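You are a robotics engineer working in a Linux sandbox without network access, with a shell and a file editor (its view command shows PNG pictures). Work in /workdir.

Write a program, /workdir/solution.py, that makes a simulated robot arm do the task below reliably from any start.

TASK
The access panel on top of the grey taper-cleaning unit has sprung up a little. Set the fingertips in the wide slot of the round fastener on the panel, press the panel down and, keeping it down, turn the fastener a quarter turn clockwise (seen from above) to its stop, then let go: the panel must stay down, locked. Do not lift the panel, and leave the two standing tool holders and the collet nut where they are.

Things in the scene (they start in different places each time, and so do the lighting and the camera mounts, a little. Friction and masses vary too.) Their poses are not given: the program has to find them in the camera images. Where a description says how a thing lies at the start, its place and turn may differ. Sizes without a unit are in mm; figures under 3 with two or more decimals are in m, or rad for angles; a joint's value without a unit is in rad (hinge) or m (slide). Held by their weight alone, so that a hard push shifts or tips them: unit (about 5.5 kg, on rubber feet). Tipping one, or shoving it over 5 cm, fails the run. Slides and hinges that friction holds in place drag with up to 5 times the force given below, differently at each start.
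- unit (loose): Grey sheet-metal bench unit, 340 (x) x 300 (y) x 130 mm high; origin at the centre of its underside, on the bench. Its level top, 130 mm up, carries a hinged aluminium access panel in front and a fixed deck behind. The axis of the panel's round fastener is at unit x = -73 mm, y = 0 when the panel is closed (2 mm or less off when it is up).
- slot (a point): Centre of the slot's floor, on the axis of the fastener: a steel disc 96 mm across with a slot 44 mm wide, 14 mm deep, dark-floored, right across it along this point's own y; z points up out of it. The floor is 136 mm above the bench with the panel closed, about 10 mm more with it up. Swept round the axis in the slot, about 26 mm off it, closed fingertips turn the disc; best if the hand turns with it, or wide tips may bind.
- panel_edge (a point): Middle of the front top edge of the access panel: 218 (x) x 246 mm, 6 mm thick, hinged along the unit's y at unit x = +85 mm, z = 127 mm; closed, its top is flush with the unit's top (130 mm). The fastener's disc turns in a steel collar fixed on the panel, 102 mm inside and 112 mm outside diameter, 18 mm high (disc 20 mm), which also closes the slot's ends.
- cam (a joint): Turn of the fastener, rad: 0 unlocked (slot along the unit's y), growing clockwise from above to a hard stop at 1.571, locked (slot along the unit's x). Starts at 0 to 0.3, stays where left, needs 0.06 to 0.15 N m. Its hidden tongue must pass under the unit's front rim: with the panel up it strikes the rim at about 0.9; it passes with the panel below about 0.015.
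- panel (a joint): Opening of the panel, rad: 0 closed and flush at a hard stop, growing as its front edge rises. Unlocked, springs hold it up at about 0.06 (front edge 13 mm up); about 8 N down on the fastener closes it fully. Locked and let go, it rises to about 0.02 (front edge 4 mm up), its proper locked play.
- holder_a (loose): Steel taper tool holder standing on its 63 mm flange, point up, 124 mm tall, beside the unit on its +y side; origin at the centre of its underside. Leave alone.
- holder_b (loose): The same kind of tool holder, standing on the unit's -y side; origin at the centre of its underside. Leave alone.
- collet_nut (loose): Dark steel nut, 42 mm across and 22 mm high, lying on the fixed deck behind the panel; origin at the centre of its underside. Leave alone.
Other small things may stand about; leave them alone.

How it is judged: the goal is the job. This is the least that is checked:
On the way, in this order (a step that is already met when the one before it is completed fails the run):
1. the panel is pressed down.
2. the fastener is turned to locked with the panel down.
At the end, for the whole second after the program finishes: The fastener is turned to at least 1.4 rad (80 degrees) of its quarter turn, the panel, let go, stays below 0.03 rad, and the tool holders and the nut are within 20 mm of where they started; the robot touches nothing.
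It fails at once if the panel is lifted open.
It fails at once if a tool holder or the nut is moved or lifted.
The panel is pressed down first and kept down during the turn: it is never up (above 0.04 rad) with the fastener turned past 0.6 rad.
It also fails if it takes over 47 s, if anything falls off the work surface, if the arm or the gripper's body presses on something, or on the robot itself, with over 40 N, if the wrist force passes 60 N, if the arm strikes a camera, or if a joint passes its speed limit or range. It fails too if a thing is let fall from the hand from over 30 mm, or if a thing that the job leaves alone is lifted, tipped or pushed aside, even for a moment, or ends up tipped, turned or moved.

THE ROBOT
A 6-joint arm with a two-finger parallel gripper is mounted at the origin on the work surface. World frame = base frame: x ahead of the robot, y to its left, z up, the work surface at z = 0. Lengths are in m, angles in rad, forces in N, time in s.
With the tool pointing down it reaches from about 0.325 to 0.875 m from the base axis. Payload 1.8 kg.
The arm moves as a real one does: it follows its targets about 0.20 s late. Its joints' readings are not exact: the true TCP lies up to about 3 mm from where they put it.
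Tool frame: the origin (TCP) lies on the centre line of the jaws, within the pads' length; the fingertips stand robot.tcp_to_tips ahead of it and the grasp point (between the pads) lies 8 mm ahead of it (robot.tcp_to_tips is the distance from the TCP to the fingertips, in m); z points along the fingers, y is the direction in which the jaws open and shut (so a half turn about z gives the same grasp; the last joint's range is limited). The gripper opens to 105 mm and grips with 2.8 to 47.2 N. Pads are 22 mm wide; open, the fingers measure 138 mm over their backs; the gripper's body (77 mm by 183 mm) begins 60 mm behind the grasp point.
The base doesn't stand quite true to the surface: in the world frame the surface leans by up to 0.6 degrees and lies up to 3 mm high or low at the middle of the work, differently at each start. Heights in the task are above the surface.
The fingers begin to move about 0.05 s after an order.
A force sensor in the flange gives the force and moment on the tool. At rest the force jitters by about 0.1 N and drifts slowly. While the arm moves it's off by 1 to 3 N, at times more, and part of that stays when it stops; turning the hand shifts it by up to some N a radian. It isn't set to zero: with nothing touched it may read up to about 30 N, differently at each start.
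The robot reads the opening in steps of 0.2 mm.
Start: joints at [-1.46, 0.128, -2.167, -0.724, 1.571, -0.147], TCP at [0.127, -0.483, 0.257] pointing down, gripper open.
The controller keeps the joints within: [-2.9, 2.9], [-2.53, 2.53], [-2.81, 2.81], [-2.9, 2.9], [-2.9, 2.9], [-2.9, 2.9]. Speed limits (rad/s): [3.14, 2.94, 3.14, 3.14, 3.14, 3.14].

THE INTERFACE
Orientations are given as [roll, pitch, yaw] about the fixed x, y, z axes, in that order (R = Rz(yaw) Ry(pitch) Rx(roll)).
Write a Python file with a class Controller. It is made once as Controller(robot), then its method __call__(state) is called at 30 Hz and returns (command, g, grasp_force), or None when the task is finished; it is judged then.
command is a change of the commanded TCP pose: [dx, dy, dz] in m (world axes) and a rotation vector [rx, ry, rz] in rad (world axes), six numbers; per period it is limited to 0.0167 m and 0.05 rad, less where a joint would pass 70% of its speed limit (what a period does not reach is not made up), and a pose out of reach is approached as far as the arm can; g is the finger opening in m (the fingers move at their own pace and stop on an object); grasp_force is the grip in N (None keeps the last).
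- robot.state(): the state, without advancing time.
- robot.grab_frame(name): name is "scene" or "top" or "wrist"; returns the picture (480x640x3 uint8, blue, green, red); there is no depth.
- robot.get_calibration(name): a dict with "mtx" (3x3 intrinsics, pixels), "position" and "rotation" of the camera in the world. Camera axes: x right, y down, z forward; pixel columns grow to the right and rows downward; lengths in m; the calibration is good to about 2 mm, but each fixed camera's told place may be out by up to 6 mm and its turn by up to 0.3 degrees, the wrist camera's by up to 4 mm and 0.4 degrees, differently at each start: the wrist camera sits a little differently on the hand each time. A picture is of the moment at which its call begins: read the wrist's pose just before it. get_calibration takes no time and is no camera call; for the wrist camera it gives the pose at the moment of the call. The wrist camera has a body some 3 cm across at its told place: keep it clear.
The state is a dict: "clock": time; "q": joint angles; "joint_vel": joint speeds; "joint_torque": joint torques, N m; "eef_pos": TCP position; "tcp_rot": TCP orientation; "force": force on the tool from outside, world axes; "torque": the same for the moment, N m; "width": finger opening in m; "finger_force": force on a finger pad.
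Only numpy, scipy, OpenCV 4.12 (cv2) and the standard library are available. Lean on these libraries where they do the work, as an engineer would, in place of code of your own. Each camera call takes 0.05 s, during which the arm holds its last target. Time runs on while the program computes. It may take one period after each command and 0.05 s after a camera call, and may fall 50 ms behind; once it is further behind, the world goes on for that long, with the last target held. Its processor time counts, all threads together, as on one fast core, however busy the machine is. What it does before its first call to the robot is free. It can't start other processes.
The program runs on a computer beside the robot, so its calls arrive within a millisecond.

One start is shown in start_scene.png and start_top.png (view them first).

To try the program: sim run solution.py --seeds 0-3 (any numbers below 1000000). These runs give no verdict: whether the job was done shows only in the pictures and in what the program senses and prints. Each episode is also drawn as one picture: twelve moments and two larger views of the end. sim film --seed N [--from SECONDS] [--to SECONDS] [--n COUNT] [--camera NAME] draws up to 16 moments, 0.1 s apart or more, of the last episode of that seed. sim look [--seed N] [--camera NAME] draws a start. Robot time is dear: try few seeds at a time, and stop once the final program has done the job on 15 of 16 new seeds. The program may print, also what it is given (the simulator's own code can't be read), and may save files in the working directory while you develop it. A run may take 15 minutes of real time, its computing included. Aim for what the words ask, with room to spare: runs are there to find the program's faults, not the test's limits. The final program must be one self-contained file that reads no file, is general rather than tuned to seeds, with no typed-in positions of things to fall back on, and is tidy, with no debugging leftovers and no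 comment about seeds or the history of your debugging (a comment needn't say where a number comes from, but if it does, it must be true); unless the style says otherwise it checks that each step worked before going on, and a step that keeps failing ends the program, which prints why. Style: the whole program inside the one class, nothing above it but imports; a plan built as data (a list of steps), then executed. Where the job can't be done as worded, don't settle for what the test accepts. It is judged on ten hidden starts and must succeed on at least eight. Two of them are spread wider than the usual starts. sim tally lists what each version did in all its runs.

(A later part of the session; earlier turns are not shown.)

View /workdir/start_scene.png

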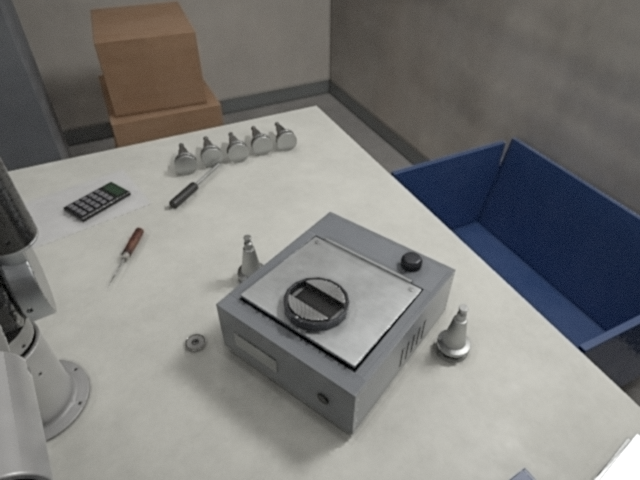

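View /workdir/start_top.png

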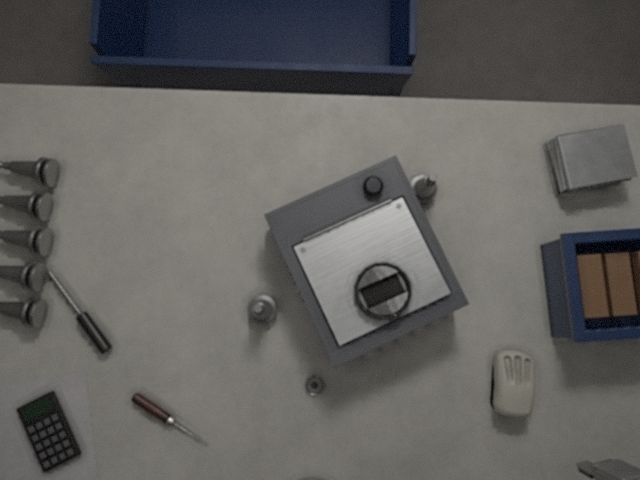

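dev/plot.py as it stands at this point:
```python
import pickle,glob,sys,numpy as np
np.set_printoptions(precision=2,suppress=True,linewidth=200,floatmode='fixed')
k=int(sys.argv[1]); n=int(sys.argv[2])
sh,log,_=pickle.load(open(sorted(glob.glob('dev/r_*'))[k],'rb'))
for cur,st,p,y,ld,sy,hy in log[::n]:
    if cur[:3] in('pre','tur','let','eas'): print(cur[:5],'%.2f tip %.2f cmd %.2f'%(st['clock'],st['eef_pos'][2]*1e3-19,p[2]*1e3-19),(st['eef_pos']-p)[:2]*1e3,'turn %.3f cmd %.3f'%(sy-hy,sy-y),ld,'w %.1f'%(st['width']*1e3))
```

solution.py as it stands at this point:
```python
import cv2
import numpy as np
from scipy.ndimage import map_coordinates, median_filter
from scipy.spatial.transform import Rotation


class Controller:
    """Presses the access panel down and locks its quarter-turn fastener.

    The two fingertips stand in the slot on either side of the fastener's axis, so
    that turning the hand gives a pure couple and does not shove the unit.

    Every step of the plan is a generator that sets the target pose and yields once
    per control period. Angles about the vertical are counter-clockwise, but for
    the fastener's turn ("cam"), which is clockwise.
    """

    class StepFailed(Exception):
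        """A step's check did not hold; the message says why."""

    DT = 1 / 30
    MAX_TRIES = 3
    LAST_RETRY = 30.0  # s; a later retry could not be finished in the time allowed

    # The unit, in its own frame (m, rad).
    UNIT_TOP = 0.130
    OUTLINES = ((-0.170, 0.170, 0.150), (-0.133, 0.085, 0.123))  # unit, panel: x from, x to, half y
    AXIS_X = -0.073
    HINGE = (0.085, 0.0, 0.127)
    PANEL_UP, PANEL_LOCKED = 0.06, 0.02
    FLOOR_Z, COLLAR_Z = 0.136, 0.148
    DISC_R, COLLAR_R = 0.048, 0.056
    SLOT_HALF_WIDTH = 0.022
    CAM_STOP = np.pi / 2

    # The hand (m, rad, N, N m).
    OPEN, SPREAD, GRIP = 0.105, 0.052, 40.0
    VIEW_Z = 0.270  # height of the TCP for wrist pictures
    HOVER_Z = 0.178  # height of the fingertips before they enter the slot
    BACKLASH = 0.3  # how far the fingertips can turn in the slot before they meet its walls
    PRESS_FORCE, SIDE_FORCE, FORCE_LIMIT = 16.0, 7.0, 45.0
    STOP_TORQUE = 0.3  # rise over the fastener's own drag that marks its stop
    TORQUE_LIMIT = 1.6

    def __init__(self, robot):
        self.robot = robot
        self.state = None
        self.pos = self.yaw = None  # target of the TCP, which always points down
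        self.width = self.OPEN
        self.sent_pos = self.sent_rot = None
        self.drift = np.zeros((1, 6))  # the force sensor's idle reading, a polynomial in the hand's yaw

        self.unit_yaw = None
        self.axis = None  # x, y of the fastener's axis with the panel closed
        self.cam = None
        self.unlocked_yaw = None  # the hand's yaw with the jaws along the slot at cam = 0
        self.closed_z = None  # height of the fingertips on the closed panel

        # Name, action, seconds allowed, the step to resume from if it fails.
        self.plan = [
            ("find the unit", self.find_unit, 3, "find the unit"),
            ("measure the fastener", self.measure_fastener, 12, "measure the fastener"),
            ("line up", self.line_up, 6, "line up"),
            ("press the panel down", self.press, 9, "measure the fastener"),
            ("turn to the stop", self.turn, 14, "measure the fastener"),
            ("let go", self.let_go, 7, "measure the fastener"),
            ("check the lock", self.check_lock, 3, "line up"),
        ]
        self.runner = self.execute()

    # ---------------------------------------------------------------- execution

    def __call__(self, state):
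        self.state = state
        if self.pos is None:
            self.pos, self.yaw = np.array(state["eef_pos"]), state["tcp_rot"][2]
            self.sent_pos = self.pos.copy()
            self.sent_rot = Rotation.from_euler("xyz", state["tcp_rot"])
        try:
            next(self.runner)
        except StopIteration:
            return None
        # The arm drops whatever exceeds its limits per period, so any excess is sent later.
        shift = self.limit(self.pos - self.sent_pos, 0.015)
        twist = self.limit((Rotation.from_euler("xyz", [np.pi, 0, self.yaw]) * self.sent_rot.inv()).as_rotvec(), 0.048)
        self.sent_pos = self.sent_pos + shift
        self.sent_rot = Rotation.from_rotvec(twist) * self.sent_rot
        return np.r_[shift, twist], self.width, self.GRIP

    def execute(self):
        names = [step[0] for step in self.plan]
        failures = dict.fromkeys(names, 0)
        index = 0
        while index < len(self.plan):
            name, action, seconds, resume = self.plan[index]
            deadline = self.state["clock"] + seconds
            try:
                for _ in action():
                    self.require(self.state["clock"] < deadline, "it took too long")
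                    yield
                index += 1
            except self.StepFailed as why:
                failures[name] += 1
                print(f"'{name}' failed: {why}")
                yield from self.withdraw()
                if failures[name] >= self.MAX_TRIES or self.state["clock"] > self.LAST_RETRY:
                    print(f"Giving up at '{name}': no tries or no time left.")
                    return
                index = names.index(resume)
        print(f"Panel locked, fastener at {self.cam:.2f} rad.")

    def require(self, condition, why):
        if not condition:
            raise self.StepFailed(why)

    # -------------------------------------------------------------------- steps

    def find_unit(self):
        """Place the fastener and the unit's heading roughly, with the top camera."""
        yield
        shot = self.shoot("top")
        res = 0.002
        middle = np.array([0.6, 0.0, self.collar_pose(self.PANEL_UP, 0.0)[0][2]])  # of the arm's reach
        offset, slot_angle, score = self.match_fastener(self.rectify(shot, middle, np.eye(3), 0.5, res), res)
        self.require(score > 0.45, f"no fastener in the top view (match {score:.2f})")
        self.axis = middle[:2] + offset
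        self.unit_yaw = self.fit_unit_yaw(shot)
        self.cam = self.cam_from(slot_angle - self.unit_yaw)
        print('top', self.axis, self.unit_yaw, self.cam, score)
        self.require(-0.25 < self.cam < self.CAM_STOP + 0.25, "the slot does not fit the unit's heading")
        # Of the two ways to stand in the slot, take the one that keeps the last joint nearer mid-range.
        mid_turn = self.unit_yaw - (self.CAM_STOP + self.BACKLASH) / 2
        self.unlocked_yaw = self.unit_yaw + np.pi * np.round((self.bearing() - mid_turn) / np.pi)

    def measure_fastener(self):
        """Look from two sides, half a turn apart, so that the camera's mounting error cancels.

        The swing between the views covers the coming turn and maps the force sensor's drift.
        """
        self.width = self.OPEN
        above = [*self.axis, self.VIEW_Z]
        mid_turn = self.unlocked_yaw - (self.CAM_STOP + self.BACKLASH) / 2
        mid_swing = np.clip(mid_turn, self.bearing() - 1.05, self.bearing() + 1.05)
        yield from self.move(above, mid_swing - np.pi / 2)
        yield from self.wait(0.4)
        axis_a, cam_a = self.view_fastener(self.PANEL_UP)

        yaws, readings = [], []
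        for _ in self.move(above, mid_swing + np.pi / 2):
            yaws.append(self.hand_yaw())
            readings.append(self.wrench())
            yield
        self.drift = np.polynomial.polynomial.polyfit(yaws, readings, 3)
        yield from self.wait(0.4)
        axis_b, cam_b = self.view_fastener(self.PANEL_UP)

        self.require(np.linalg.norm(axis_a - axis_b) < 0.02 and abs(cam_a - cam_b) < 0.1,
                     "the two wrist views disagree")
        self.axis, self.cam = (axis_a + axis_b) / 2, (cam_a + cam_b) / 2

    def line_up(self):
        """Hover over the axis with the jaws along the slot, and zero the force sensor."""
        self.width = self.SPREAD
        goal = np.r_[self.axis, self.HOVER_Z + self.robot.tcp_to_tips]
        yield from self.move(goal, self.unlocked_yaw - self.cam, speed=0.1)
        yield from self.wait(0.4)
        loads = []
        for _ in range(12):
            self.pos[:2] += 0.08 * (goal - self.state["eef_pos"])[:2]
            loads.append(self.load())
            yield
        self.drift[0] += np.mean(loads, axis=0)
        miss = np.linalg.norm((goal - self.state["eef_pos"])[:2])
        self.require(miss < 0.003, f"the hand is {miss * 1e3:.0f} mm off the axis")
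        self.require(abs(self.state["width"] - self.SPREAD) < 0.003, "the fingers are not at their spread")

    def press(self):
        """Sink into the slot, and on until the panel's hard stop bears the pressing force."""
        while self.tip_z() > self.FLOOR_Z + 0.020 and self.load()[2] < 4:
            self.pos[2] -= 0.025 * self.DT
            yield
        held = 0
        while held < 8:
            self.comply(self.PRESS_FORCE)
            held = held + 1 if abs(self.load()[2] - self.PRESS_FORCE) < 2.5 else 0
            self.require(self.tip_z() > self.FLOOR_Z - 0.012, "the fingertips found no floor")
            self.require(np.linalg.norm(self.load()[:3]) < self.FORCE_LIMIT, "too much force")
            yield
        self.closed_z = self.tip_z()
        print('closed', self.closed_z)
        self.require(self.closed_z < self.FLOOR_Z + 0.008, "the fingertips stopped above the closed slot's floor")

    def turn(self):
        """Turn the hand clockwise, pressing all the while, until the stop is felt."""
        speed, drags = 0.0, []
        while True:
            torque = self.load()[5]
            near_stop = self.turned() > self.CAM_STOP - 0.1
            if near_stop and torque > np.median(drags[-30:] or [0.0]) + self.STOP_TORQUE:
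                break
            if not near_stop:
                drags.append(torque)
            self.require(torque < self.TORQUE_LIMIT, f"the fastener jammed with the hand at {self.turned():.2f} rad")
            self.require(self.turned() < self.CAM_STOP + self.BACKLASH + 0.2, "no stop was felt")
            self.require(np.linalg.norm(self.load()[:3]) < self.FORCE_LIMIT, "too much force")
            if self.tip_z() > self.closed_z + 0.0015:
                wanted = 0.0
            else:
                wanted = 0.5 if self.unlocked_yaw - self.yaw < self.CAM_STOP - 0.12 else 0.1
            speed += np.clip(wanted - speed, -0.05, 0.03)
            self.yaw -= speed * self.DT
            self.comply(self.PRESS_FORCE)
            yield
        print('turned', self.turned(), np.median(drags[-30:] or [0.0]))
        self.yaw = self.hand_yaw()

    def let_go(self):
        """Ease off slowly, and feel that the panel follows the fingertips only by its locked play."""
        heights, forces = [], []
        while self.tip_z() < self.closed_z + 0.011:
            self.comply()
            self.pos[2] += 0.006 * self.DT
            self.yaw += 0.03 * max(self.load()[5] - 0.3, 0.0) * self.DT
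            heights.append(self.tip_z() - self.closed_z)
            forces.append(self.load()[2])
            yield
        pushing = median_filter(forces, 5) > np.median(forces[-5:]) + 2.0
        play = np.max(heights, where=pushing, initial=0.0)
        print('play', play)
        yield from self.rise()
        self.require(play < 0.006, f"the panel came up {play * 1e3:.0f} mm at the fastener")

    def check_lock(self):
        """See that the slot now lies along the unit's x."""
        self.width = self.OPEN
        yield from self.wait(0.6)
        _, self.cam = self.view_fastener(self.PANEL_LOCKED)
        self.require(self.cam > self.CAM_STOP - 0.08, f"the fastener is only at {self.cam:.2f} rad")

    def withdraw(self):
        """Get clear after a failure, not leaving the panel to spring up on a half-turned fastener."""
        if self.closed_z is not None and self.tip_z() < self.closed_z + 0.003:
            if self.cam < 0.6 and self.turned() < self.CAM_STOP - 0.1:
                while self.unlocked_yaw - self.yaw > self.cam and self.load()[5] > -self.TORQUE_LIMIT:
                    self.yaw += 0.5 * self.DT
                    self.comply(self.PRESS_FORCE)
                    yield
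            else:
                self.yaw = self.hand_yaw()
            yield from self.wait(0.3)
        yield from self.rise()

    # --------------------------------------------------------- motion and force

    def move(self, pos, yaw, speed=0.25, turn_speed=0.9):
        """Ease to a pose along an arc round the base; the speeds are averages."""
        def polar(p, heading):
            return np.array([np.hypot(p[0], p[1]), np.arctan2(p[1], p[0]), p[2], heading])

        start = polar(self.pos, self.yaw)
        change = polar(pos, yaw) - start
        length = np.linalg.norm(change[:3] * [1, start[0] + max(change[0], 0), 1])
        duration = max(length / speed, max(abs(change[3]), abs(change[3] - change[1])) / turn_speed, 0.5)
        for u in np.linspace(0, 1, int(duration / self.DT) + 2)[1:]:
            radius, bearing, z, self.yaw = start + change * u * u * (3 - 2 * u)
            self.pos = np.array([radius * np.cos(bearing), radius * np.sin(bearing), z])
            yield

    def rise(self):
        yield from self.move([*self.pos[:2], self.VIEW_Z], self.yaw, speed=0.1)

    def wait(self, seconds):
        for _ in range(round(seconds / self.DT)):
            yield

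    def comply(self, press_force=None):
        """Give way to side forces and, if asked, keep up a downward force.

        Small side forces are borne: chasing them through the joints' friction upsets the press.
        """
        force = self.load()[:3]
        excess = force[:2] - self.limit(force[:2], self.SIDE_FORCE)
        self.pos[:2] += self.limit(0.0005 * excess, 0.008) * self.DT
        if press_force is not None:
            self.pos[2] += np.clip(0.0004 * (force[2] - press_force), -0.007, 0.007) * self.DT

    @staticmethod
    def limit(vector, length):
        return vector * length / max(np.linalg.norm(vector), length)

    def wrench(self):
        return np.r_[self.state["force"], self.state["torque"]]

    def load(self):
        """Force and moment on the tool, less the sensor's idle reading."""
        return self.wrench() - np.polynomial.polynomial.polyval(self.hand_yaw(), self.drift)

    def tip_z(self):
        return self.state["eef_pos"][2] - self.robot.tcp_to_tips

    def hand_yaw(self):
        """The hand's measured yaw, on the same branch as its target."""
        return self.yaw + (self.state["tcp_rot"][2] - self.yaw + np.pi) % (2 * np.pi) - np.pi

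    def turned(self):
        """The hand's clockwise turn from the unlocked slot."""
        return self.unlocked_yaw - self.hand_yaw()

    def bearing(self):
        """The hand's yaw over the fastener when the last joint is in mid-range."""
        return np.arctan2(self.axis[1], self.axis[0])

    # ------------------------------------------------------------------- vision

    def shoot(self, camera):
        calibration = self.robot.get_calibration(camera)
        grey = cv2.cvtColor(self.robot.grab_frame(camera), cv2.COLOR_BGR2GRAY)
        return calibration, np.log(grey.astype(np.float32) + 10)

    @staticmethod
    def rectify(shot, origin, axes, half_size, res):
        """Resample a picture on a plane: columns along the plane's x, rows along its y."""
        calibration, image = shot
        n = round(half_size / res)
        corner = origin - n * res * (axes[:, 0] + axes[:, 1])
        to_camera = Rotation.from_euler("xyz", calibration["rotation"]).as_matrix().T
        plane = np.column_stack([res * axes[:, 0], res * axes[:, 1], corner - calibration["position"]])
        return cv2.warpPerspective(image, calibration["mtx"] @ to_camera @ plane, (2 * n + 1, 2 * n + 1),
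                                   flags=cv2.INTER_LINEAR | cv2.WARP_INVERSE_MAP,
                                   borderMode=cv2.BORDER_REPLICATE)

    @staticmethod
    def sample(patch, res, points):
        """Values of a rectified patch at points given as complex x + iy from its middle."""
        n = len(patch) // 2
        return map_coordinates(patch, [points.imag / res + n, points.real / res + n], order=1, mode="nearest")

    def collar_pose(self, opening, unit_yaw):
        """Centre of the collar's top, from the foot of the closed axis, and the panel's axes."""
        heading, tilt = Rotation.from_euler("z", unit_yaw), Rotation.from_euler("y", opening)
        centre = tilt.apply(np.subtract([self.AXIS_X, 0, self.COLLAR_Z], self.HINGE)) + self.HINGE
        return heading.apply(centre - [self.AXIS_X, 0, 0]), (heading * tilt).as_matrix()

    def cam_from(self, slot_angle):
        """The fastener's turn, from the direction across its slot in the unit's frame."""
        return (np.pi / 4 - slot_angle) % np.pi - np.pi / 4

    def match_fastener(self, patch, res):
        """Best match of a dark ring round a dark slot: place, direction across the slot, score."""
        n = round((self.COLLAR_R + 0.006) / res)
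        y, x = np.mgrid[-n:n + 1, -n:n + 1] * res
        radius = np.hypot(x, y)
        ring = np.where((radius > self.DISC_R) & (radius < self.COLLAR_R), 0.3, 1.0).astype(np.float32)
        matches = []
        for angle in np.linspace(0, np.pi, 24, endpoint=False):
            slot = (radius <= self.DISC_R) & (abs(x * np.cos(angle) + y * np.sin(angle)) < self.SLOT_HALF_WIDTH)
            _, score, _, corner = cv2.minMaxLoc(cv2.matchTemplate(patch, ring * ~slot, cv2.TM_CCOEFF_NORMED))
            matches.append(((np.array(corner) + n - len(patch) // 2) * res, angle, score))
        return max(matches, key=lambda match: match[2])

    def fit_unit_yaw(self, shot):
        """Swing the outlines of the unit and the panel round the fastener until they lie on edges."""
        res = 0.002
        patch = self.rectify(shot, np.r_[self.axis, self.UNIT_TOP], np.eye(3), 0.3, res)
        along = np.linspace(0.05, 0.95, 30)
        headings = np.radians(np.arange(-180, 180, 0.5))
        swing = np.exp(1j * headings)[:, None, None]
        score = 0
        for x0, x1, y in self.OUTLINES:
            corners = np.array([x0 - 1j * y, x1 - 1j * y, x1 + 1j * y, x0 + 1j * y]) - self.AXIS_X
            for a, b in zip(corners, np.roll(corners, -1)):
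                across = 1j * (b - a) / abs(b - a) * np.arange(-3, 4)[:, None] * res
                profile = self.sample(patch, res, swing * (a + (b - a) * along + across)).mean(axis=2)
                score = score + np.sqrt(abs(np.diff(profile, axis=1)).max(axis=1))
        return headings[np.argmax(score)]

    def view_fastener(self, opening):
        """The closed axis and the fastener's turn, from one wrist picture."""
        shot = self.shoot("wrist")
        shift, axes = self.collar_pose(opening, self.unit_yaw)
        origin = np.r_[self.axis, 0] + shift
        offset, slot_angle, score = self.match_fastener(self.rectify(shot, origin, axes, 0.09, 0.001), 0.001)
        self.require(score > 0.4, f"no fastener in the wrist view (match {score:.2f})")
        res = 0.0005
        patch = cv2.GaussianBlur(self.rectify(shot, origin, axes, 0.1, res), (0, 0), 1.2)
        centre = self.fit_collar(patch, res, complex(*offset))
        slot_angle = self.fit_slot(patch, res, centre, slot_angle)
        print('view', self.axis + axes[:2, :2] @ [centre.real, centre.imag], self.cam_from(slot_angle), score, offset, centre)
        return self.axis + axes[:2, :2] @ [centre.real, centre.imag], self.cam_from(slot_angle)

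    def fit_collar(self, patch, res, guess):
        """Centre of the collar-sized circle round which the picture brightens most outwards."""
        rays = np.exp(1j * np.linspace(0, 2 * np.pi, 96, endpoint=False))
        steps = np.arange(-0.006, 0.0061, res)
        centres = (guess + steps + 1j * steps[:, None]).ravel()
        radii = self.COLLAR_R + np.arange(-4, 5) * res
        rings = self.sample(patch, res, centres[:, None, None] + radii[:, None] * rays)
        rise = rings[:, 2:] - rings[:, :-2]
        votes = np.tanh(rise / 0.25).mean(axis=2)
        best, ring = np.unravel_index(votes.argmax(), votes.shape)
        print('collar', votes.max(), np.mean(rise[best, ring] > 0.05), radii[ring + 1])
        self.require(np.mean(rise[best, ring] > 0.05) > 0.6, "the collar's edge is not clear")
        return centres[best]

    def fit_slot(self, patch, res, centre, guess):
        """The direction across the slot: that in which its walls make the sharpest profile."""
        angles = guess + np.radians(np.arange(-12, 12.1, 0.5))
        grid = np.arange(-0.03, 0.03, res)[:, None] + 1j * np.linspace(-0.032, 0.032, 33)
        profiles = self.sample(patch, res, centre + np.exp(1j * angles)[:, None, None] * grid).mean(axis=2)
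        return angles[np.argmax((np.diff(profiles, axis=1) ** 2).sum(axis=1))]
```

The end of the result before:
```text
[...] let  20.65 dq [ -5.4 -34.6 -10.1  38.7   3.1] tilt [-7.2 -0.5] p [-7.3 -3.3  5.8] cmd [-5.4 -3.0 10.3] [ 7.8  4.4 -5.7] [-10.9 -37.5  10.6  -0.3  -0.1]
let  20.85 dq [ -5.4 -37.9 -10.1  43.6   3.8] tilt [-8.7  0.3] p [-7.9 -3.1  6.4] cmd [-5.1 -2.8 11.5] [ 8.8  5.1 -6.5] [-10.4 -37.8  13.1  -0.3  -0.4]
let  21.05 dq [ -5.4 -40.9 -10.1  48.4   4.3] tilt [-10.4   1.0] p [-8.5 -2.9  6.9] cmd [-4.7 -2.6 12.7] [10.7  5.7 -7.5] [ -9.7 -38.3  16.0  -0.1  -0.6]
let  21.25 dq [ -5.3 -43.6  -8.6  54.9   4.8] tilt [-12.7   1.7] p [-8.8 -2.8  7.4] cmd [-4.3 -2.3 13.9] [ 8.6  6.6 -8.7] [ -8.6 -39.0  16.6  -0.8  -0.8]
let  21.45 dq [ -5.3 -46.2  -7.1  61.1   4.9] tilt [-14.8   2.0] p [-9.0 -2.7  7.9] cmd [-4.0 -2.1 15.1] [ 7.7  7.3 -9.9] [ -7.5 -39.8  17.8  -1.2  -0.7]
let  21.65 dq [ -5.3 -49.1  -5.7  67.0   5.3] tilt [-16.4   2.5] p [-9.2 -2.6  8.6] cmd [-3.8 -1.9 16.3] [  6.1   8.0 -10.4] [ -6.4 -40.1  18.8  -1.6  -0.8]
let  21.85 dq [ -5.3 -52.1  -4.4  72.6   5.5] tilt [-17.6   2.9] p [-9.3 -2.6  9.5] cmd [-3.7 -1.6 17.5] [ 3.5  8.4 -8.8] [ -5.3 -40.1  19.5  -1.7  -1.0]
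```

```bash
cd /workdir; sim film --seed 4 --from 14 --to 21.5 --n 4 --camera wrist
```

```text
picture: /workdir/pics/part_0_4.png
```

View /workdir/pics/part_0_4.png

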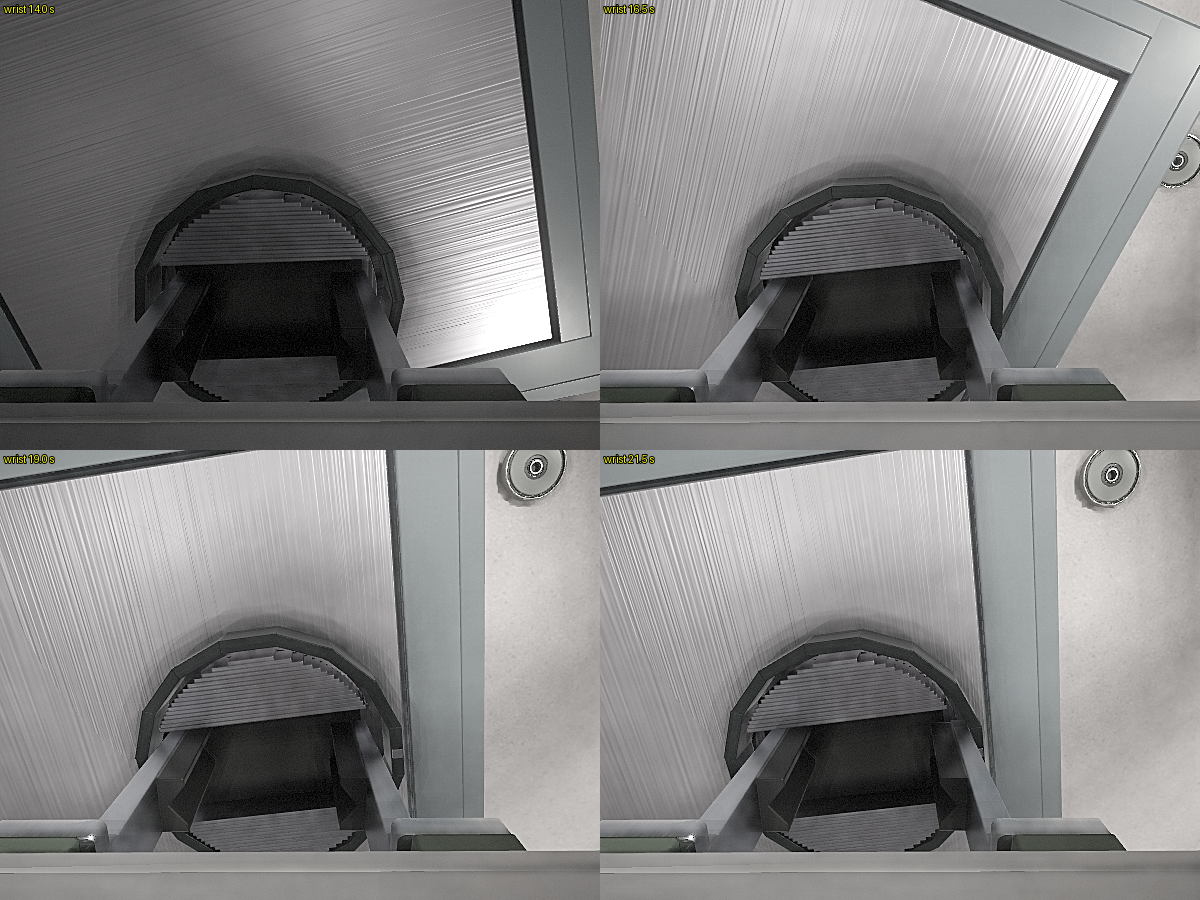

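```bash
cd /workdir; python3 - <<'E'
s=open('solution.py').read()
a=s.index('    def comply'); b=s.index('    @staticmethod\n    def limit')
s=s[:a]+'''    def give_way(self, borne=0.0):
        """Move with the side force, so far as it exceeds the force to be borne."""
        side = self.load()[:2]
        self.pos[:2] += self.limit(0.0004 * (side - self.limit(side, borne)), 0.008) * self.DT

    def bear_down(self, least, most):
        """Move up or down to bring the pressing force into a band."""
        force = self.load()[2]
        self.pos[2] += np.clip(0.0006 * (force - np.clip(force, least, most)), -0.007, 0.012) * self.DT

    def keep_pressed(self):
        """Correct only large force errors: chasing small ones through the joints' friction makes them hunt."""
        self.give_way(self.SIDE_FORCE)
        self.bear_down(*self.HOLD_FORCE)

'''+s[b:]
s=s.replace("return vector * length / max(np.linalg.norm(vector), length)","return vector * min(1.0, length / (np.linalg.norm(vector) + 1e-12))")
s=s.replace("PRESS_FORCE, SIDE_FORCE, FORCE_LIMIT = 16.0, 7.0, 45.0","PRESS_FORCE, HOLD_FORCE = 15.0, (11.0, 20.0)\n    SIDE_FORCE, FORCE_LIMIT = 12.0, 48.0")
s=s.replace("""            self.comply(self.PRESS_FORCE)
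            held = held + 1 if abs(self.load()[2] - self.PRESS_FORCE) < 2.5 else 0
""","""            self.give_way()
            self.bear_down(self.PRESS_FORCE, self.PRESS_FORCE)
            held = held + 1 if self.load()[2] > self.PRESS_FORCE - 2.0 else 0
""")
s=s.replace("self.comply(self.PRESS_FORCE)","self.keep_pressed()")
s=s.replace("""            self.comply()
""","""            self.give_way(1.0)
""")
s=s.replace("""            self.yaw += 0.03 * max(self.load()[5] - 0.3, 0.0) * self.DT
""","""            self.yaw += 0.03 * max(self.load()[5] - 0.3, 0.0) * self.DT
            if self.load()[2] < 1.5:  # off the floor: square the fingertips to the slot, clear of its walls
                self.yaw += np.clip(self.unlocked_yaw - self.CAM_STOP - self.yaw, 0.0, 0.25 * self.DT)
""")
s=s.replace("""            self.give_way()
            self.bear_down(self.PRESS""","""            self.give_way(2.0)
            self.bear_down(self.PRESS""").replace("borne=0.0","borne")
open('solution.py','w').write(s)
E
cat solution.py dev/tail.py > dev/d.py; sim run dev/d.py --seeds 4,6,7 | grep -v -e collar -e view; for k in 1 2 3; do python3 dev/plot.py -$k 8 | awk '$2>12.5 && $2<21.5'; echo; done
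```

```text
seed 4: ran (22.73 s, 0.13 s of it while the program computed)
  peaks (forces smoothed over 0.04 s; joint_speed as a share of its limit): {'wrist_N': 43.34, 'joint_speed': 0.43}
  printed:
    top [0.5   0.036] -0.4363323129985824 0.34906585039886595 0.8176155090332031
    closed 0.13929089870874864
    turned 1.6413953136685349 0.16814387736670036
    play 0.003776388879459386
    Panel locked, fastener at 1.55 rad.
    turn Fz 6.1..37.9 rise 0.42 mm | side 22.5 Tz -0.18..0.52 minFz -1.3 | q6 2.47 idle [-0.17  0.1  -0.59  0.01  0.    0.  ]
seed 6: ran (22.05 s, 0.08 s of it while the program computed)
  peaks (forces smoothed over 0.04 s; joint_speed as a share of its limit): {'wrist_N': 31.15, 'joint_speed': 0.43}
  printed:
    top [0.526 0.018] 0.008726646259971648 0.00872664625997166 0.7997068166732788
    closed 0.1384764311029606
    turned 1.6246709367448777 0.12323429095703585
    play 0.003884595592837742
    Panel locked, fastener at 1.57 rad.
    turn Fz 4.8..30.3 rise 0.61 mm | side 12.6 Tz -0.02..0.47 minFz -1.4 | q6 2.39 idle [-0.21  0.38  0.39  0.01 -0.02 -0.  ]
seed 7: ran (23.35 s, 0.15 s of it while the program computed)
  peaks (forces smoothed over 0.04 s; joint_speed as a share of its limit): {'wrist_N': 29.95, 'joint_speed': 0.43}
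  printed:
    top [0.474 0.048] -0.30543261909900765 0.21816615649929139 0.7674893140792847
    closed 0.13700695765423557
    turned 1.6888467968446426 0.2222341830275288
    play 0.003395440278214479
    Panel locked, fastener at 1.57 rad.
    turn Fz 7.1..28.8 rise 0.05 mm | side 14.6 Tz -0.07..0.58 minFz -1.1 | q6 2.47 idle [ 0.26 -0.15 -0.34  0.   -0.01  0.01]
seed 4 drawn, picture: /workdir/pics/film_15_4.png
seed 6 drawn, picture: /workdir/pics/film_15_6.png
seed 7 drawn, picture: /workdir/pics/film_15_7.png
3 run
press 12.62 tip 139.94 cmd 137.58 [ 0.29 -0.59] turn 0.235 cmd 0.236 [-4.94  2.20  5.39  0.63  0.92  0.23] w 52.0
press 12.88 tip 138.60 cmd 136.17 [ 0.55 -0.74] turn 0.235 cmd 0.236 [-4.88  2.77  7.01  0.72  0.91  0.24] w 52.0
press 13.15 tip 137.45 cmd 134.92 [ 0.80 -0.95] turn 0.235 cmd 0.236 [-5.09  3.30  7.68  0.81  0.91  0.22] w 52.0
press 13.42 tip 137.02 cmd 134.32 [ 1.52 -0.67] turn 0.235 cmd 0.236 [-8.76 -2.79 14.03 -0.06  1.50  0.21] w 52.0
turn  13.68 tip 137.02 cmd 134.29 [ 1.89 -0.53] turn 0.235 cmd 0.242 [-5.27 -2.74 12.31 -0.13  0.88  0.12] w 52.0
turn  13.95 tip 136.94 cmd 134.29 [ 1.64 -0.45] turn 0.250 cmd 0.302 [-7.21 -1.13 14.28  0.32  1.12  0.23] w 52.0
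turn  14.22 tip 136.95 cmd 134.29 [ 1.65 -0.40] turn 0.320 cmd 0.422 [-6.87  0.98 14.09  0.64  1.01  0.24] w 52.0
turn  14.48 tip 136.96 cmd 134.29 [ 1.66 -0.28] turn 0.440 cmd 0.555 [-5.35  4.95 12.28  1.24  0.80  0.24] w 52.0
turn  14.75 tip 136.97 cmd 134.29 [ 1.67 -0.04] turn 0.571 cmd 0.688 [-2.23  4.32 11.01  0.92  0.34  0.25] w 52.0
turn  15.02 tip 137.02 cmd 134.14 [1.71 0.10] turn 0.704 cmd 0.822 [ 1.83  4.67  8.95  0.91 -0.25  0.25] w 52.0
turn  15.28 tip 137.02 cmd 133.61 [ 1.73 -0.22] turn 0.838 cmd 0.955 [ 4.70 -0.75  7.67 -0.08 -0.72  0.23] w 52.0
turn  15.55 tip 136.88 cmd 133.45 [ 1.97 -0.34] turn 0.971 cmd 1.088 [-1.87 -0.73 17.14 -0.22  0.84  0.22] w 52.0
turn  15.82 tip 136.90 cmd 133.45 [ 2.05 -0.73] turn 1.104 cmd 1.222 [-0.13 -2.75 15.64 -0.71  0.63  0.22] w 52.0
turn  16.08 tip 136.90 cmd 133.45 [ 2.03 -0.75] turn 1.238 cmd 1.355 [-1.75 -3.92 18.59 -0.69  0.97  0.23] w 52.0
turn  16.35 tip 136.92 cmd 133.45 [ 2.05 -0.73] turn 1.371 cmd 1.483 [-3.12 -3.47 19.32 -0.52  1.34  0.21] w 52.0
turn  16.62 tip 136.91 cmd 133.70 [ 2.03 -0.69] turn 1.485 cmd 1.535 [-4.55 -2.28 22.07 -0.19  1.67  0.23] w 52.0
turn  16.88 tip 136.93 cmd 134.11 [ 2.04 -0.67] turn 1.534 cmd 1.562 [-4.29 -1.86 22.69 -0.12  1.78  0.23] w 52.0
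turn  17.15 tip 136.94 cmd 134.57 [ 2.04 -0.68] turn 1.563 cmd 1.588 [-5.18 -2.29 23.10 -0.02  1.84  0.23] w 52.0
turn  17.42 tip 136.93 cmd 135.14 [ 2.04 -0.65] turn 1.590 cmd 1.615 [-5.59 -1.48 23.59  0.06  1.92  0.22] w 52.0
turn  17.68 tip 136.93 cmd 135.74 [ 2.04 -0.64] turn 1.617 cmd 1.642 [-5.41 -0.94 23.92  0.13  1.99  0.23] w 52.0
turn  17.95 tip 136.81 cmd 136.60 [ 1.89 -0.90] turn 1.642 cmd 1.668 [-6.64 -6.55 28.33 -0.94  2.29  0.47] w 52.0
turn  18.22 tip 137.02 cmd 137.06 [ 1.33 -1.42] turn 1.669 cmd 1.695 [  0.49 -11.34  17.41  -1.85   0.48   0.44] w 52.0

press 12.60 tip 141.29 cmd 138.85 [ 0.47 -0.79] turn 0.266 cmd 0.266 [-4.20  1.71  5.85  0.10  1.02 -0.16] w 52.0
press 12.87 tip 140.06 cmd 137.51 [ 0.67 -0.88] turn 0.266 cmd 0.266 [-4.21  1.41  6.98  0.10  1.04 -0.16] w 52.0
press 13.13 tip 139.31 cmd 136.55 [ 1.22 -1.07] turn 0.266 cmd 0.266 [-7.03 -0.23 12.34 -0.37  1.60 -0.14] w 52.0
press 13.40 tip 139.27 cmd 136.47 [ 1.94 -1.24] turn 0.266 cmd 0.266 [-6.79  0.12 15.15 -0.42  1.68 -0.15] w 52.0
turn  13.67 tip 139.32 cmd 136.46 [ 1.92 -1.24] turn 0.266 cmd 0.294 [-4.20 -0.24 13.73 -0.45  1.15 -0.07] w 52.0
turn  13.93 tip 139.48 cmd 136.13 [ 2.09 -1.50] turn 0.304 cmd 0.386 [ 0.97 -3.08  8.32 -0.91  0.04  0.15] w 52.0
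turn  14.20 tip 139.46 cmd 135.80 [ 2.05 -1.62] turn 0.403 cmd 0.519 [-0.13 -4.41  9.70 -1.00  0.23  0.15] w 52.0
turn  14.47 tip 139.33 cmd 135.79 [ 2.33 -2.03] turn 0.532 cmd 0.652 [-4.08 -6.01 16.06 -1.45  1.24  0.16] w 52.0
turn  14.73 tip 139.34 cmd 135.79 [ 2.28 -2.20] turn 0.665 cmd 0.785 [-7.68 -6.29 18.34 -1.61  2.07  0.16] w 52.2
turn  15.00 tip 139.29 cmd 135.93 [ 2.30 -2.31] turn 0.799 cmd 0.919 [-13.67  -7.70  22.47  -1.75   3.39   0.16] w 52.2
turn  15.27 tip 139.17 cmd 136.86 [ 2.52 -2.04] turn 0.932 cmd 1.052 [-16.82  -6.67  29.52  -1.58   4.26   0.16] w 52.2
turn  15.53 tip 139.01 cmd 139.08 [ 3.08 -1.72] turn 1.064 cmd 1.185 [-21.41  -5.46  36.71  -1.18   5.48   0.18] w 52.2
turn  15.80 tip 139.67 cmd 140.04 [ 2.71 -1.45] turn 1.197 cmd 1.319 [-1.06 -2.92  9.37 -0.60  0.50  0.16] w 52.0
turn  16.07 tip 139.66 cmd 139.42 [ 2.37 -1.41] turn 1.331 cmd 1.452 [-1.27 -3.30  8.62 -0.58  0.46  0.16] w 52.0
turn  16.33 tip 139.55 cmd 139.30 [ 2.22 -1.33] turn 1.455 cmd 1.525 [-6.80 -2.18 12.17 -0.25  1.78  0.18] w 52.0
turn  16.60 tip 139.48 cmd 139.30 [ 2.14 -1.31] turn 1.518 cmd 1.552 [-9.05 -0.57 14.55  0.05  2.33  0.15] w 52.2
turn  16.87 tip 139.48 cmd 139.30 [ 2.14 -1.20] turn 1.549 cmd 1.579 [-10.10  -0.41  15.29   0.12   2.50   0.15] w 52.2
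turn  17.13 tip 139.47 cmd 139.30 [ 2.11 -1.16] turn 1.576 cmd 1.605 [-11.51   0.06  16.06   0.29   2.76   0.17] w 52.2
turn  17.40 tip 139.39 cmd 139.30 [ 1.98 -1.15] turn 1.603 cmd 1.632 [-9.42  0.31 18.12  0.31  2.48  0.15] w 52.2
turn  17.67 tip 139.37 cmd 139.30 [ 1.96 -1.06] turn 1.629 cmd 1.659 [-10.24  -0.10  18.04   0.17   2.72   0.22] w 52.2

press 12.55 tip 138.45 cmd 135.77 [ 1.69 -0.19] turn 0.056 cmd 0.057 [-10.46   0.78  17.33   0.61   2.12   0.12] w 52.0
turn  12.82 tip 138.49 cmd 135.87 [ 1.87 -0.19] turn 0.056 cmd 0.072 [-5.94  0.71 14.50  0.55  1.21  0.14] w 52.0
turn  13.08 tip 138.50 cmd 135.87 [ 1.85 -0.17] turn 0.083 cmd 0.148 [-4.23  0.62 13.02  0.58  0.93  0.13] w 52.0
turn  13.35 tip 138.52 cmd 135.87 [ 1.86 -0.14] turn 0.168 cmd 0.276 [-3.85  2.45 12.52  0.71  0.78  0.16] w 52.0
turn  13.62 tip 138.54 cmd 135.87 [ 1.91 -0.11] turn 0.293 cmd 0.409 [-1.49  4.29 11.17  0.74  0.36  0.16] w 52.0
turn  13.88 tip 138.73 cmd 135.23 [ 2.13 -0.25] turn 0.426 cmd 0.543 [ 5.04  1.09  5.82  0.10 -0.82  0.14] w 52.0
turn  14.15 tip 138.70 cmd 134.53 [ 2.57 -0.39] turn 0.560 cmd 0.676 [ 2.70 -0.96 10.88 -0.54 -0.30  0.13] w 52.0
turn  14.42 tip 138.71 cmd 134.53 [ 2.86 -0.52] turn 0.693 cmd 0.809 [ 0.09 -2.07 13.76 -0.89  0.26  0.12] w 52.0
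turn  14.68 tip 138.72 cmd 134.53 [ 2.87 -0.57] turn 0.826 cmd 0.943 [-0.46 -3.24 16.69 -0.97  0.61  0.12] w 52.0
turn  14.95 tip 138.77 cmd 134.53 [ 2.89 -0.66] turn 0.960 cmd 1.076 [-1.96 -2.92 18.23 -0.88  0.87  0.11] w 52.0
turn  15.22 tip 138.80 cmd 134.58 [ 2.89 -0.65] turn 1.093 cmd 1.209 [-3.08 -2.94 21.22 -0.93  1.40  0.12] w 52.0
turn  15.48 tip 138.82 cmd 134.92 [ 2.89 -0.71] turn 1.227 cmd 1.343 [-5.30 -2.58 22.65 -0.81  1.68  0.12] w 52.0
turn  15.75 tip 138.82 cmd 135.62 [ 2.88 -0.72] turn 1.360 cmd 1.474 [-6.94 -2.57 25.34 -0.72  2.24  0.10] w 52.0
turn  16.02 tip 138.80 cmd 136.65 [ 2.85 -0.69] turn 1.480 cmd 1.536 [-9.18 -2.51 27.59 -0.53  2.70  0.13] w 52.2
turn  16.28 tip 138.80 cmd 137.99 [ 2.84 -0.68] turn 1.536 cmd 1.563 [-8.92 -1.76 28.86 -0.38  2.75  0.13] w 52.2
turn  16.55 tip 139.05 cmd 138.72 [ 2.50 -0.58] turn 1.566 cmd 1.589 [ 6.38 -1.39 15.62 -0.27 -0.63  0.12] w 52.0
turn  16.82 tip 139.09 cmd 138.72 [ 2.32 -0.73] turn 1.592 cmd 1.616 [ 7.46 -6.40 13.32 -1.19 -0.93  0.27] w 52.0
turn  17.08 tip 139.03 cmd 138.72 [ 2.12 -1.28] turn 1.618 cmd 1.643 [  6.27 -10.07  14.27  -1.94  -0.66   0.41] w 52.0
```

```bash
cd /workdir; python3 - <<'E'
s=open('solution.py').read()
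a=s.index('    def keep_pressed'); b=s.index('    @staticmethod\n    def limit')
s=s[:a]+'''    def keep_pressed(self):
        """Hold the panel down by position, correcting only large force errors.

        The arm is stiff and its joints stick, so chasing every dip in force makes a peak later.
        """
        self.give_way(self.SIDE_FORCE)
        least, most = self.HOLD_FORCE
        self.bear_down(self.PRESS_FORCE if self.tip_z() > self.closed_z + 0.0007 else least, most)

'''+s[b:]
s=s.replace("15.0, (11.0, 20.0)","15.0, (4.0, 18.0)")
s=s.replace("wanted = 0.5 if","wanted = 0.4 if")
s=s.replace("""        speed, drags = 0.0, []
""","""        speed, drags = 0.0, [self.drag]
""").replace("""            if near_stop and torque > np.median(drags[-30:] or [0.0]) + self.STOP_TORQUE:
                break
            if not near_stop:
                drags.append(torque)
""","""            if not near_stop:
                drags.append(torque)
                self.drag = np.median(drags[-30:])
            elif torque > self.drag + self.STOP_TORQUE:
                break
""").replace("""self.turned(), np.median(drags[-30:] or [0.0]))
""","""self.turned(), self.drag)
        self.drag += self.STOP_TORQUE  # should this prove not to be the stop, the next try turns harder
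""").replace("""        self.closed_z = None ""","""        self.drag = 0.0  # torque that the fastener takes to turn
        self.closed_z = None """)
open('solution.py','w').write(s)
E
cat solution.py dev/tail.py > dev/d.py; sim run dev/d.py --seeds 4,6,8,9 | grep -v -e collar -e view; for k in 1 2 3 4; do python3 dev/plot.py -$k 10 | awk '$2>12.5 && $2<21.5'; echo; done
```

```text
seed 4: ran (23.67 s, 0.13 s of it while the program computed)
  peaks (forces smoothed over 0.04 s; joint_speed as a share of its limit): {'wrist_N': 37.37, 'joint_speed': 0.43}
  printed:
    top [0.5   0.036] -0.4363323129985824 0.34906585039886595 0.8176155090332031
    closed 0.13929089870874864
    turned 1.6835425712458885 0.16288023643287353
    play 0.00365353140272609
    Panel locked, fastener at 1.55 rad.
    turn Fz 5.8..32.1 rise 0.42 mm | side 20.2 Tz -0.18..0.49 minFz -1.1 | q6 2.47 idle [-0.12 -0.1  -0.3   0.01  0.01 -0.  ]
seed 6: ran (23.55 s, 0.15 s of it while the program computed)
  peaks (forces smoothed over 0.04 s; joint_speed as a share of its limit): {'wrist_N': 20.39, 'joint_speed': 0.43}
  printed:
    top [0.526 0.018] 0.008726646259971648 0.00872664625997166 0.7997068166732788
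    closed 0.1384788679293187
    turned 1.6278877610903226 0.13202584645827614
    play 0.0034646982500405876
    Panel locked, fastener at 1.57 rad.
    turn Fz 5.7..15.5 rise 0.60 mm | side 12.1 Tz -0.07..0.50 minFz -1.5 | q6 2.39 idle [ 0.25  0.37 -0.71  0.03 -0.01  0.  ]
seed 8: ran (24.17 s, 0.11 s of it while the program computed)
  peaks (forces smoothed over 0.04 s; joint_speed as a share of its limit): {'wrist_N': 20.52, 'joint_speed': 0.43}
  printed:
    top [0.48  0.084] 0.3490658503988659 0.21816615649929116 0.82845538854599
    closed 0.13569949810424212
    turned 1.6659527663237126 0.16411481272807701
    play 0.003573180218165023
    Panel locked, fastener at 1.57 rad.
    turn Fz 5.8..15.2 rise 0.45 mm | side 12.3 Tz -0.16..0.51 minFz -1.2 | q6 2.18 idle [-0.23 -0.1  -0.51  0.01  0.01  0.01]
seed 9: ran (25.78 s, 0.12 s of it while the program computed)
  peaks (forces smoothed over 0.04 s; joint_speed as a share of its limit): {'wrist_N': 21.2, 'joint_speed': 0.43}
  printed:
    top [ 0.548 -0.038] 0.7766715171374766 0.2530727415391778 0.7929947972297668
    closed 0.1356022228966192
    turned 1.831011796099637 0.19708137870375453
    play 0.003463782435398327
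    Panel locked, fastener at 1.57 rad.
    turn Fz 5.4..19.0 rise 0.39 mm | side 10.9 Tz -0.11..0.72 minFz -1.5 | q6 1.62 idle [-0.54 -0.1  -0.69 -0.01 -0.    0.01]
seed 4 drawn, picture: /workdir/pics/film_19_4.png
seed 6 drawn, picture: /workdir/pics/film_19_6.png
seed 8 drawn, picture: /workdir/pics/film_19_8.png
seed 9 drawn, picture: /workdir/pics/film_19_9.png
4 run
press 12.64 tip 137.54 cmd 135.10 [ 0.49 -0.40] turn 0.183 cmd 0.183 [-4.36 -2.31  6.20 -0.47  0.88 -0.04] w 52.0
press 12.97 tip 136.06 cmd 133.46 [ 0.71 -0.17] turn 0.183 cmd 0.183 [-4.08 -2.83  7.16 -0.42  0.85  0.07] w 52.0
press 13.31 tip 135.68 cmd 133.32 [1.67 0.16] turn 0.183 cmd 0.183 [-9.39 -3.44 16.67 -0.42  1.93  0.12] w 52.0
turn  13.64 tip 135.75 cmd 133.33 [1.65 0.22] turn 0.188 cmd 0.228 [-4.34 -3.18 13.28 -0.36  0.91  0.14] w 52.0
turn  13.97 tip 135.73 cmd 133.33 [1.61 0.23] turn 0.264 cmd 0.354 [-4.11 -1.88 12.97 -0.23  0.85  0.15] w 52.0
turn  14.31 tip 135.73 cmd 133.33 [1.62 0.27] turn 0.392 cmd 0.488 [-4.37  0.44 13.01 -0.01  0.88  0.16] w 52.0
turn  14.64 tip 135.83 cmd 133.33 [1.75 0.29] turn 0.525 cmd 0.621 [ 3.04  1.61  8.92  0.03 -0.57  0.16] w 52.0
turn  14.97 tip 135.94 cmd 133.33 [1.87 0.25] turn 0.659 cmd 0.754 [ 3.80  1.38  7.41 -0.04 -0.75  0.16] w 52.0
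turn  15.31 tip 135.99 cmd 133.33 [1.92 0.26] turn 0.792 cmd 0.888 [ 4.16  1.51  8.30 -0.03 -0.78  0.18] w 52.0
turn  15.64 tip 136.03 cmd 133.33 [1.96 0.27] turn 0.926 cmd 1.021 [ 4.90  1.55 10.01 -0.01 -0.80  0.16] w 52.0
turn  15.97 tip 136.04 cmd 133.33 [1.98 0.27] turn 1.059 cmd 1.154 [ 5.03  1.10 10.30 -0.08 -0.78  0.16] w 52.0
turn  16.31 tip 136.08 cmd 133.33 [2.00 0.26] turn 1.193 cmd 1.288 [ 5.18  1.18 11.49 -0.07 -0.77  0.17] w 52.0
turn  16.64 tip 136.09 cmd 133.33 [2.03 0.26] turn 1.326 cmd 1.421 [ 5.56  1.11 12.37 -0.13 -0.75  0.16] w 52.0
turn  16.98 tip 136.11 cmd 133.33 [2.03 0.26] turn 1.455 cmd 1.509 [ 5.67  0.43 13.39 -0.16 -0.71  0.17] w 52.0
turn  17.31 tip 136.11 cmd 133.33 [2.03 0.24] turn 1.516 cmd 1.543 [ 5.54  0.31 13.86 -0.20 -0.68  0.14] w 52.0
turn  17.64 tip 136.13 cmd 133.33 [2.05 0.26] turn 1.550 cmd 1.576 [ 5.35 -0.04 13.97 -0.19 -0.63  0.15] w 52.0
turn  17.98 tip 136.13 cmd 133.33 [2.05 0.26] turn 1.584 cmd 1.609 [ 5.46 -0.31 13.99 -0.21 -0.62  0.15] w 52.0
turn  18.31 tip 136.12 cmd 133.33 [ 2.06 -0.04] turn 1.617 cmd 1.643 [ 6.97 -3.54 13.57 -0.85 -0.90  0.27] w 52.0
turn  18.64 tip 136.12 cmd 133.33 [ 2.09 -0.73] turn 1.650 cmd 1.676 [ 6.87 -8.54 12.71 -1.86 -0.90  0.43] w 52.0

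press 12.65 tip 136.80 cmd 134.16 [0.77 0.11] turn 0.209 cmd 0.209 [-3.34 -4.06  7.08 -0.46  0.78  0.16] w 52.0
press 12.98 tip 135.65 cmd 132.85 [1.17 0.47] turn 0.209 cmd 0.209 [-5.09 -3.02 11.44 -0.15  1.16  0.19] w 52.0
turn  13.32 tip 135.60 cmd 132.87 [1.85 0.64] turn 0.209 cmd 0.210 [-6.31 -1.40 15.62  0.33  1.50  0.17] w 52.0
turn  13.65 tip 135.59 cmd 132.87 [1.73 0.63] turn 0.221 cmd 0.275 [-5.64 -2.02 16.07  0.13  1.44  0.19] w 52.0
turn  13.98 tip 135.51 cmd 132.87 [1.64 0.67] turn 0.313 cmd 0.407 [-5.85 -1.64 16.47  0.32  1.50  0.17] w 52.0
turn  14.32 tip 135.45 cmd 132.87 [1.57 0.76] turn 0.444 cmd 0.540 [-6.33  0.97 16.53  0.63  1.44  0.18] w 52.0
turn  14.65 tip 135.40 cmd 132.87 [1.51 0.83] turn 0.577 cmd 0.674 [-7.17  3.08 17.67  0.95  1.47  0.21] w 52.0
turn  14.98 tip 135.37 cmd 132.94 [1.46 0.91] turn 0.710 cmd 0.807 [-7.62  6.72 18.47  1.24  1.51  0.22] w 52.0
turn  15.32 tip 135.64 cmd 132.98 [1.80 0.78] turn 0.844 cmd 0.940 [ 5.06  2.87  5.61  0.44 -1.00  0.21] w 52.0
turn  15.65 tip 135.73 cmd 132.98 [1.88 0.74] turn 0.977 cmd 1.074 [ 5.05  2.69  6.72  0.33 -1.01  0.20] w 52.0
turn  15.98 tip 135.81 cmd 132.98 [1.96 0.71] turn 1.111 cmd 1.207 [ 6.11  2.57  6.84  0.24 -1.05  0.20] w 52.0
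turn  16.32 tip 135.85 cmd 132.98 [2.00 0.70] turn 1.244 cmd 1.340 [ 5.85  0.97  7.68  0.10 -1.07  0.19] w 52.0
turn  16.65 tip 135.92 cmd 132.98 [2.04 0.66] turn 1.378 cmd 1.472 [ 6.31  0.50  7.84 -0.05 -1.01  0.20] w 52.0
turn  16.98 tip 135.94 cmd 132.98 [2.06 0.63] turn 1.486 cmd 1.522 [ 5.91 -0.22  9.07 -0.15 -0.88  0.18] w 52.0
turn  17.32 tip 135.94 cmd 132.98 [2.05 0.57] turn 1.528 cmd 1.555 [ 5.91 -0.39  8.74 -0.12 -0.94  0.18] w 52.0
turn  17.65 tip 135.95 cmd 132.98 [2.06 0.57] turn 1.562 cmd 1.589 [ 5.66 -0.29 10.40 -0.18 -0.89  0.19] w 52.0
turn  17.98 tip 135.94 cmd 132.98 [2.05 0.57] turn 1.595 cmd 1.622 [ 5.44  0.34 10.60 -0.21 -0.85  0.18] w 52.0
turn  18.32 tip 135.98 cmd 132.98 [2.01 0.14] turn 1.628 cmd 1.655 [ 7.51 -3.51  8.52 -0.78 -1.27  0.31] w 52.0
turn  18.65 tip 135.95 cmd 132.98 [ 1.91 -0.21] turn 1.662 cmd 1.689 [ 6.34 -5.82  7.78 -1.26 -1.02  0.35] w 52.0
turn  18.98 tip 135.94 cmd 132.98 [ 1.85 -0.40] turn 1.695 cmd 1.722 [ 6.04 -7.36  8.04 -1.51 -0.93  0.37] w 52.0
turn  19.32 tip 135.91 cmd 132.98 [ 1.81 -0.51] turn 1.728 cmd 1.755 [ 5.47 -8.03  8.25 -1.60 -0.77  0.38] w 52.0
turn  19.65 tip 135.95 cmd 132.98 [ 1.83 -0.55] turn 1.762 cmd 1.789 [ 5.03 -9.02  8.19 -1.81 -0.74  0.40] w 52.0
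turn  19.98 tip 135.96 cmd 132.98 [ 1.82 -0.62] turn 1.795 cmd 1.822 [ 4.14 -8.58  9.07 -1.81 -0.65  0.37] w 52.0
turn  20.32 tip 135.95 cmd 132.98 [ 1.80 -0.63] turn 1.828 cmd 1.855 [ 4.52 -8.75  9.37 -1.81 -0.56  0.48] w 52.0

press 12.68 tip 138.45 cmd 135.83 [ 1.86 -0.18] turn 0.056 cmd 0.057 [-9.24  0.80 16.10  0.60  1.87  0.13] w 52.0
turn  13.02 tip 138.52 cmd 135.84 [ 1.84 -0.17] turn 0.063 cmd 0.102 [-4.80  0.82 13.23  0.56  1.03  0.14] w 52.0
turn  13.35 tip 138.51 cmd 135.84 [ 1.83 -0.13] turn 0.140 cmd 0.228 [-4.22  1.90 12.61  0.65  0.85  0.14] w 52.0
turn  13.68 tip 138.53 cmd 135.84 [ 1.86 -0.08] turn 0.268 cmd 0.361 [-2.59  3.88 11.80  0.80  0.56  0.16] w 52.0
turn  14.02 tip 138.71 cmd 135.84 [ 2.07 -0.20] turn 0.401 cmd 0.494 [ 4.72  1.33  5.69  0.14 -0.83  0.15] w 52.0
turn  14.35 tip 138.77 cmd 135.84 [ 2.13 -0.20] turn 0.534 cmd 0.628 [ 5.51  1.53  7.10  0.12 -0.89  0.14] w 52.0
turn  14.68 tip 138.84 cmd 135.84 [ 2.19 -0.21] turn 0.668 cmd 0.761 [ 6.15  1.19  8.01  0.09 -0.95  0.15] w 52.0
turn  15.02 tip 138.89 cmd 135.84 [ 2.25 -0.26] turn 0.801 cmd 0.894 [ 6.03  1.29  8.79  0.03 -1.01  0.13] w 52.0
turn  15.35 tip 138.92 cmd 135.84 [ 2.28 -0.25] turn 0.935 cmd 1.028 [ 6.67  0.69 10.26 -0.05 -1.02  0.14] w 52.0
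turn  15.68 tip 138.98 cmd 135.84 [ 2.32 -0.28] turn 1.068 cmd 1.161 [ 7.46  0.81 10.99 -0.11 -1.00  0.12] w 52.0
turn  16.02 tip 139.00 cmd 135.84 [ 2.34 -0.31] turn 1.201 cmd 1.294 [ 6.74 -0.63 12.36 -0.20 -0.95  0.13] w 52.0
turn  16.35 tip 139.05 cmd 135.84 [ 2.37 -0.32] turn 1.335 cmd 1.428 [ 6.44 -0.60 13.31 -0.26 -0.87  0.14] w 52.0
turn  16.68 tip 139.06 cmd 135.84 [ 2.38 -0.33] turn 1.460 cmd 1.506 [ 6.70 -1.35 14.21 -0.33 -0.82  0.14] w 52.0
turn  17.02 tip 139.06 cmd 135.84 [ 2.38 -0.34] turn 1.515 cmd 1.539 [ 6.38 -1.83 14.25 -0.35 -0.78  0.13] w 52.0
turn  17.35 tip 139.07 cmd 135.84 [ 2.39 -0.32] turn 1.549 cmd 1.573 [ 6.33 -1.43 14.16 -0.37 -0.77  0.12] w 52.0
turn  17.68 tip 139.05 cmd 135.84 [ 2.37 -0.43] turn 1.582 cmd 1.606 [ 6.59 -3.37 13.74 -0.79 -0.81  0.22] w 52.0
turn  18.02 tip 139.01 cmd 135.84 [ 2.25 -1.23] turn 1.615 cmd 1.639 [ 3.96 -9.20 15.09 -1.81 -0.24  0.41] w 52.0

press 12.67 tip 140.98 cmd 138.51 [ 0.52 -0.82] turn 0.266 cmd 0.266 [-4.32  1.84  6.33  0.09  1.03 -0.16] w 52.0
press 13.00 tip 139.48 cmd 136.90 [ 0.77 -0.92] turn 0.266 cmd 0.266 [-4.39  1.79  7.66  0.10  1.02 -0.16] w 52.0
press 13.33 tip 139.24 cmd 136.46 [ 1.81 -1.24] turn 0.266 cmd 0.266 [-7.70  0.52 15.02 -0.42  1.79 -0.15] w 52.0
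turn  13.67 tip 139.32 cmd 136.46 [ 1.92 -1.24] turn 0.266 cmd 0.294 [-4.20 -0.24 13.73 -0.45  1.15 -0.07] w 52.0
turn  14.00 tip 139.47 cmd 136.46 [ 2.08 -1.50] turn 0.324 cmd 0.410 [ 0.80 -3.26  8.80 -0.94  0.06  0.14] w 52.0
turn  14.33 tip 139.48 cmd 136.46 [ 2.08 -1.68] turn 0.447 cmd 0.544 [-0.45 -4.27  9.10 -1.03  0.28  0.16] w 52.0
turn  14.67 tip 139.46 cmd 136.46 [ 2.02 -1.78] turn 0.580 cmd 0.677 [-2.83 -4.60 11.96 -1.22  0.97  0.16] w 52.0
turn  15.00 tip 139.45 cmd 136.46 [ 1.98 -1.98] turn 0.713 cmd 0.810 [-6.05 -5.88 14.25 -1.33  1.62  0.15] w 52.2
turn  15.33 tip 139.39 cmd 136.46 [ 1.89 -2.08] turn 0.847 cmd 0.944 [-10.58  -6.80  17.64  -1.43   2.77   0.17] w 52.2
turn  15.67 tip 139.27 cmd 137.06 [ 2.12 -1.85] turn 0.980 cmd 1.077 [-14.17  -5.56  24.20  -1.27   3.71   0.16] w 52.2
turn  16.00 tip 139.15 cmd 139.03 [ 2.61 -1.58] turn 1.113 cmd 1.210 [-18.79  -4.17  30.40  -0.84   4.71   0.17] w 52.2
turn  16.33 tip 139.67 cmd 140.25 [ 2.39 -1.35] turn 1.246 cmd 1.344 [-0.13 -3.69  7.52 -0.63  0.32  0.18] w 52.0
turn  16.67 tip 139.66 cmd 140.25 [ 2.06 -1.38] turn 1.379 cmd 1.475 [ 0.89 -3.60  6.72 -0.63  0.12  0.14] w 52.0
turn  17.00 tip 139.60 cmd 140.25 [ 1.88 -1.31] turn 1.487 cmd 1.525 [-1.91 -2.61  8.24 -0.47  0.60  0.16] w 52.0
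turn  17.33 tip 139.58 cmd 140.25 [ 1.81 -1.29] turn 1.529 cmd 1.559 [-2.60 -2.21  8.62 -0.37  0.79  0.16] w 52.0
turn  17.67 tip 139.56 cmd 140.25 [ 1.76 -1.28] turn 1.563 cmd 1.592 [-2.55 -1.54  9.27 -0.27  0.94  0.15] w 52.0
turn  18.00 tip 139.53 cmd 140.25 [ 1.70 -1.28] turn 1.596 cmd 1.625 [-3.98 -1.36  9.98 -0.18  1.11  0.16] w 52.0
turn  18.33 tip 139.51 cmd 140.25 [ 1.65 -1.25] turn 1.630 cmd 1.659 [-4.27 -1.45 10.10 -0.09  1.27  0.16] w 52.0
turn  18.67 tip 139.44 cmd 140.25 [ 1.52 -1.94] turn 1.663 cmd 1.692 [-8.18 -5.70 12.66 -1.00  1.98  0.39] w 52.0
```

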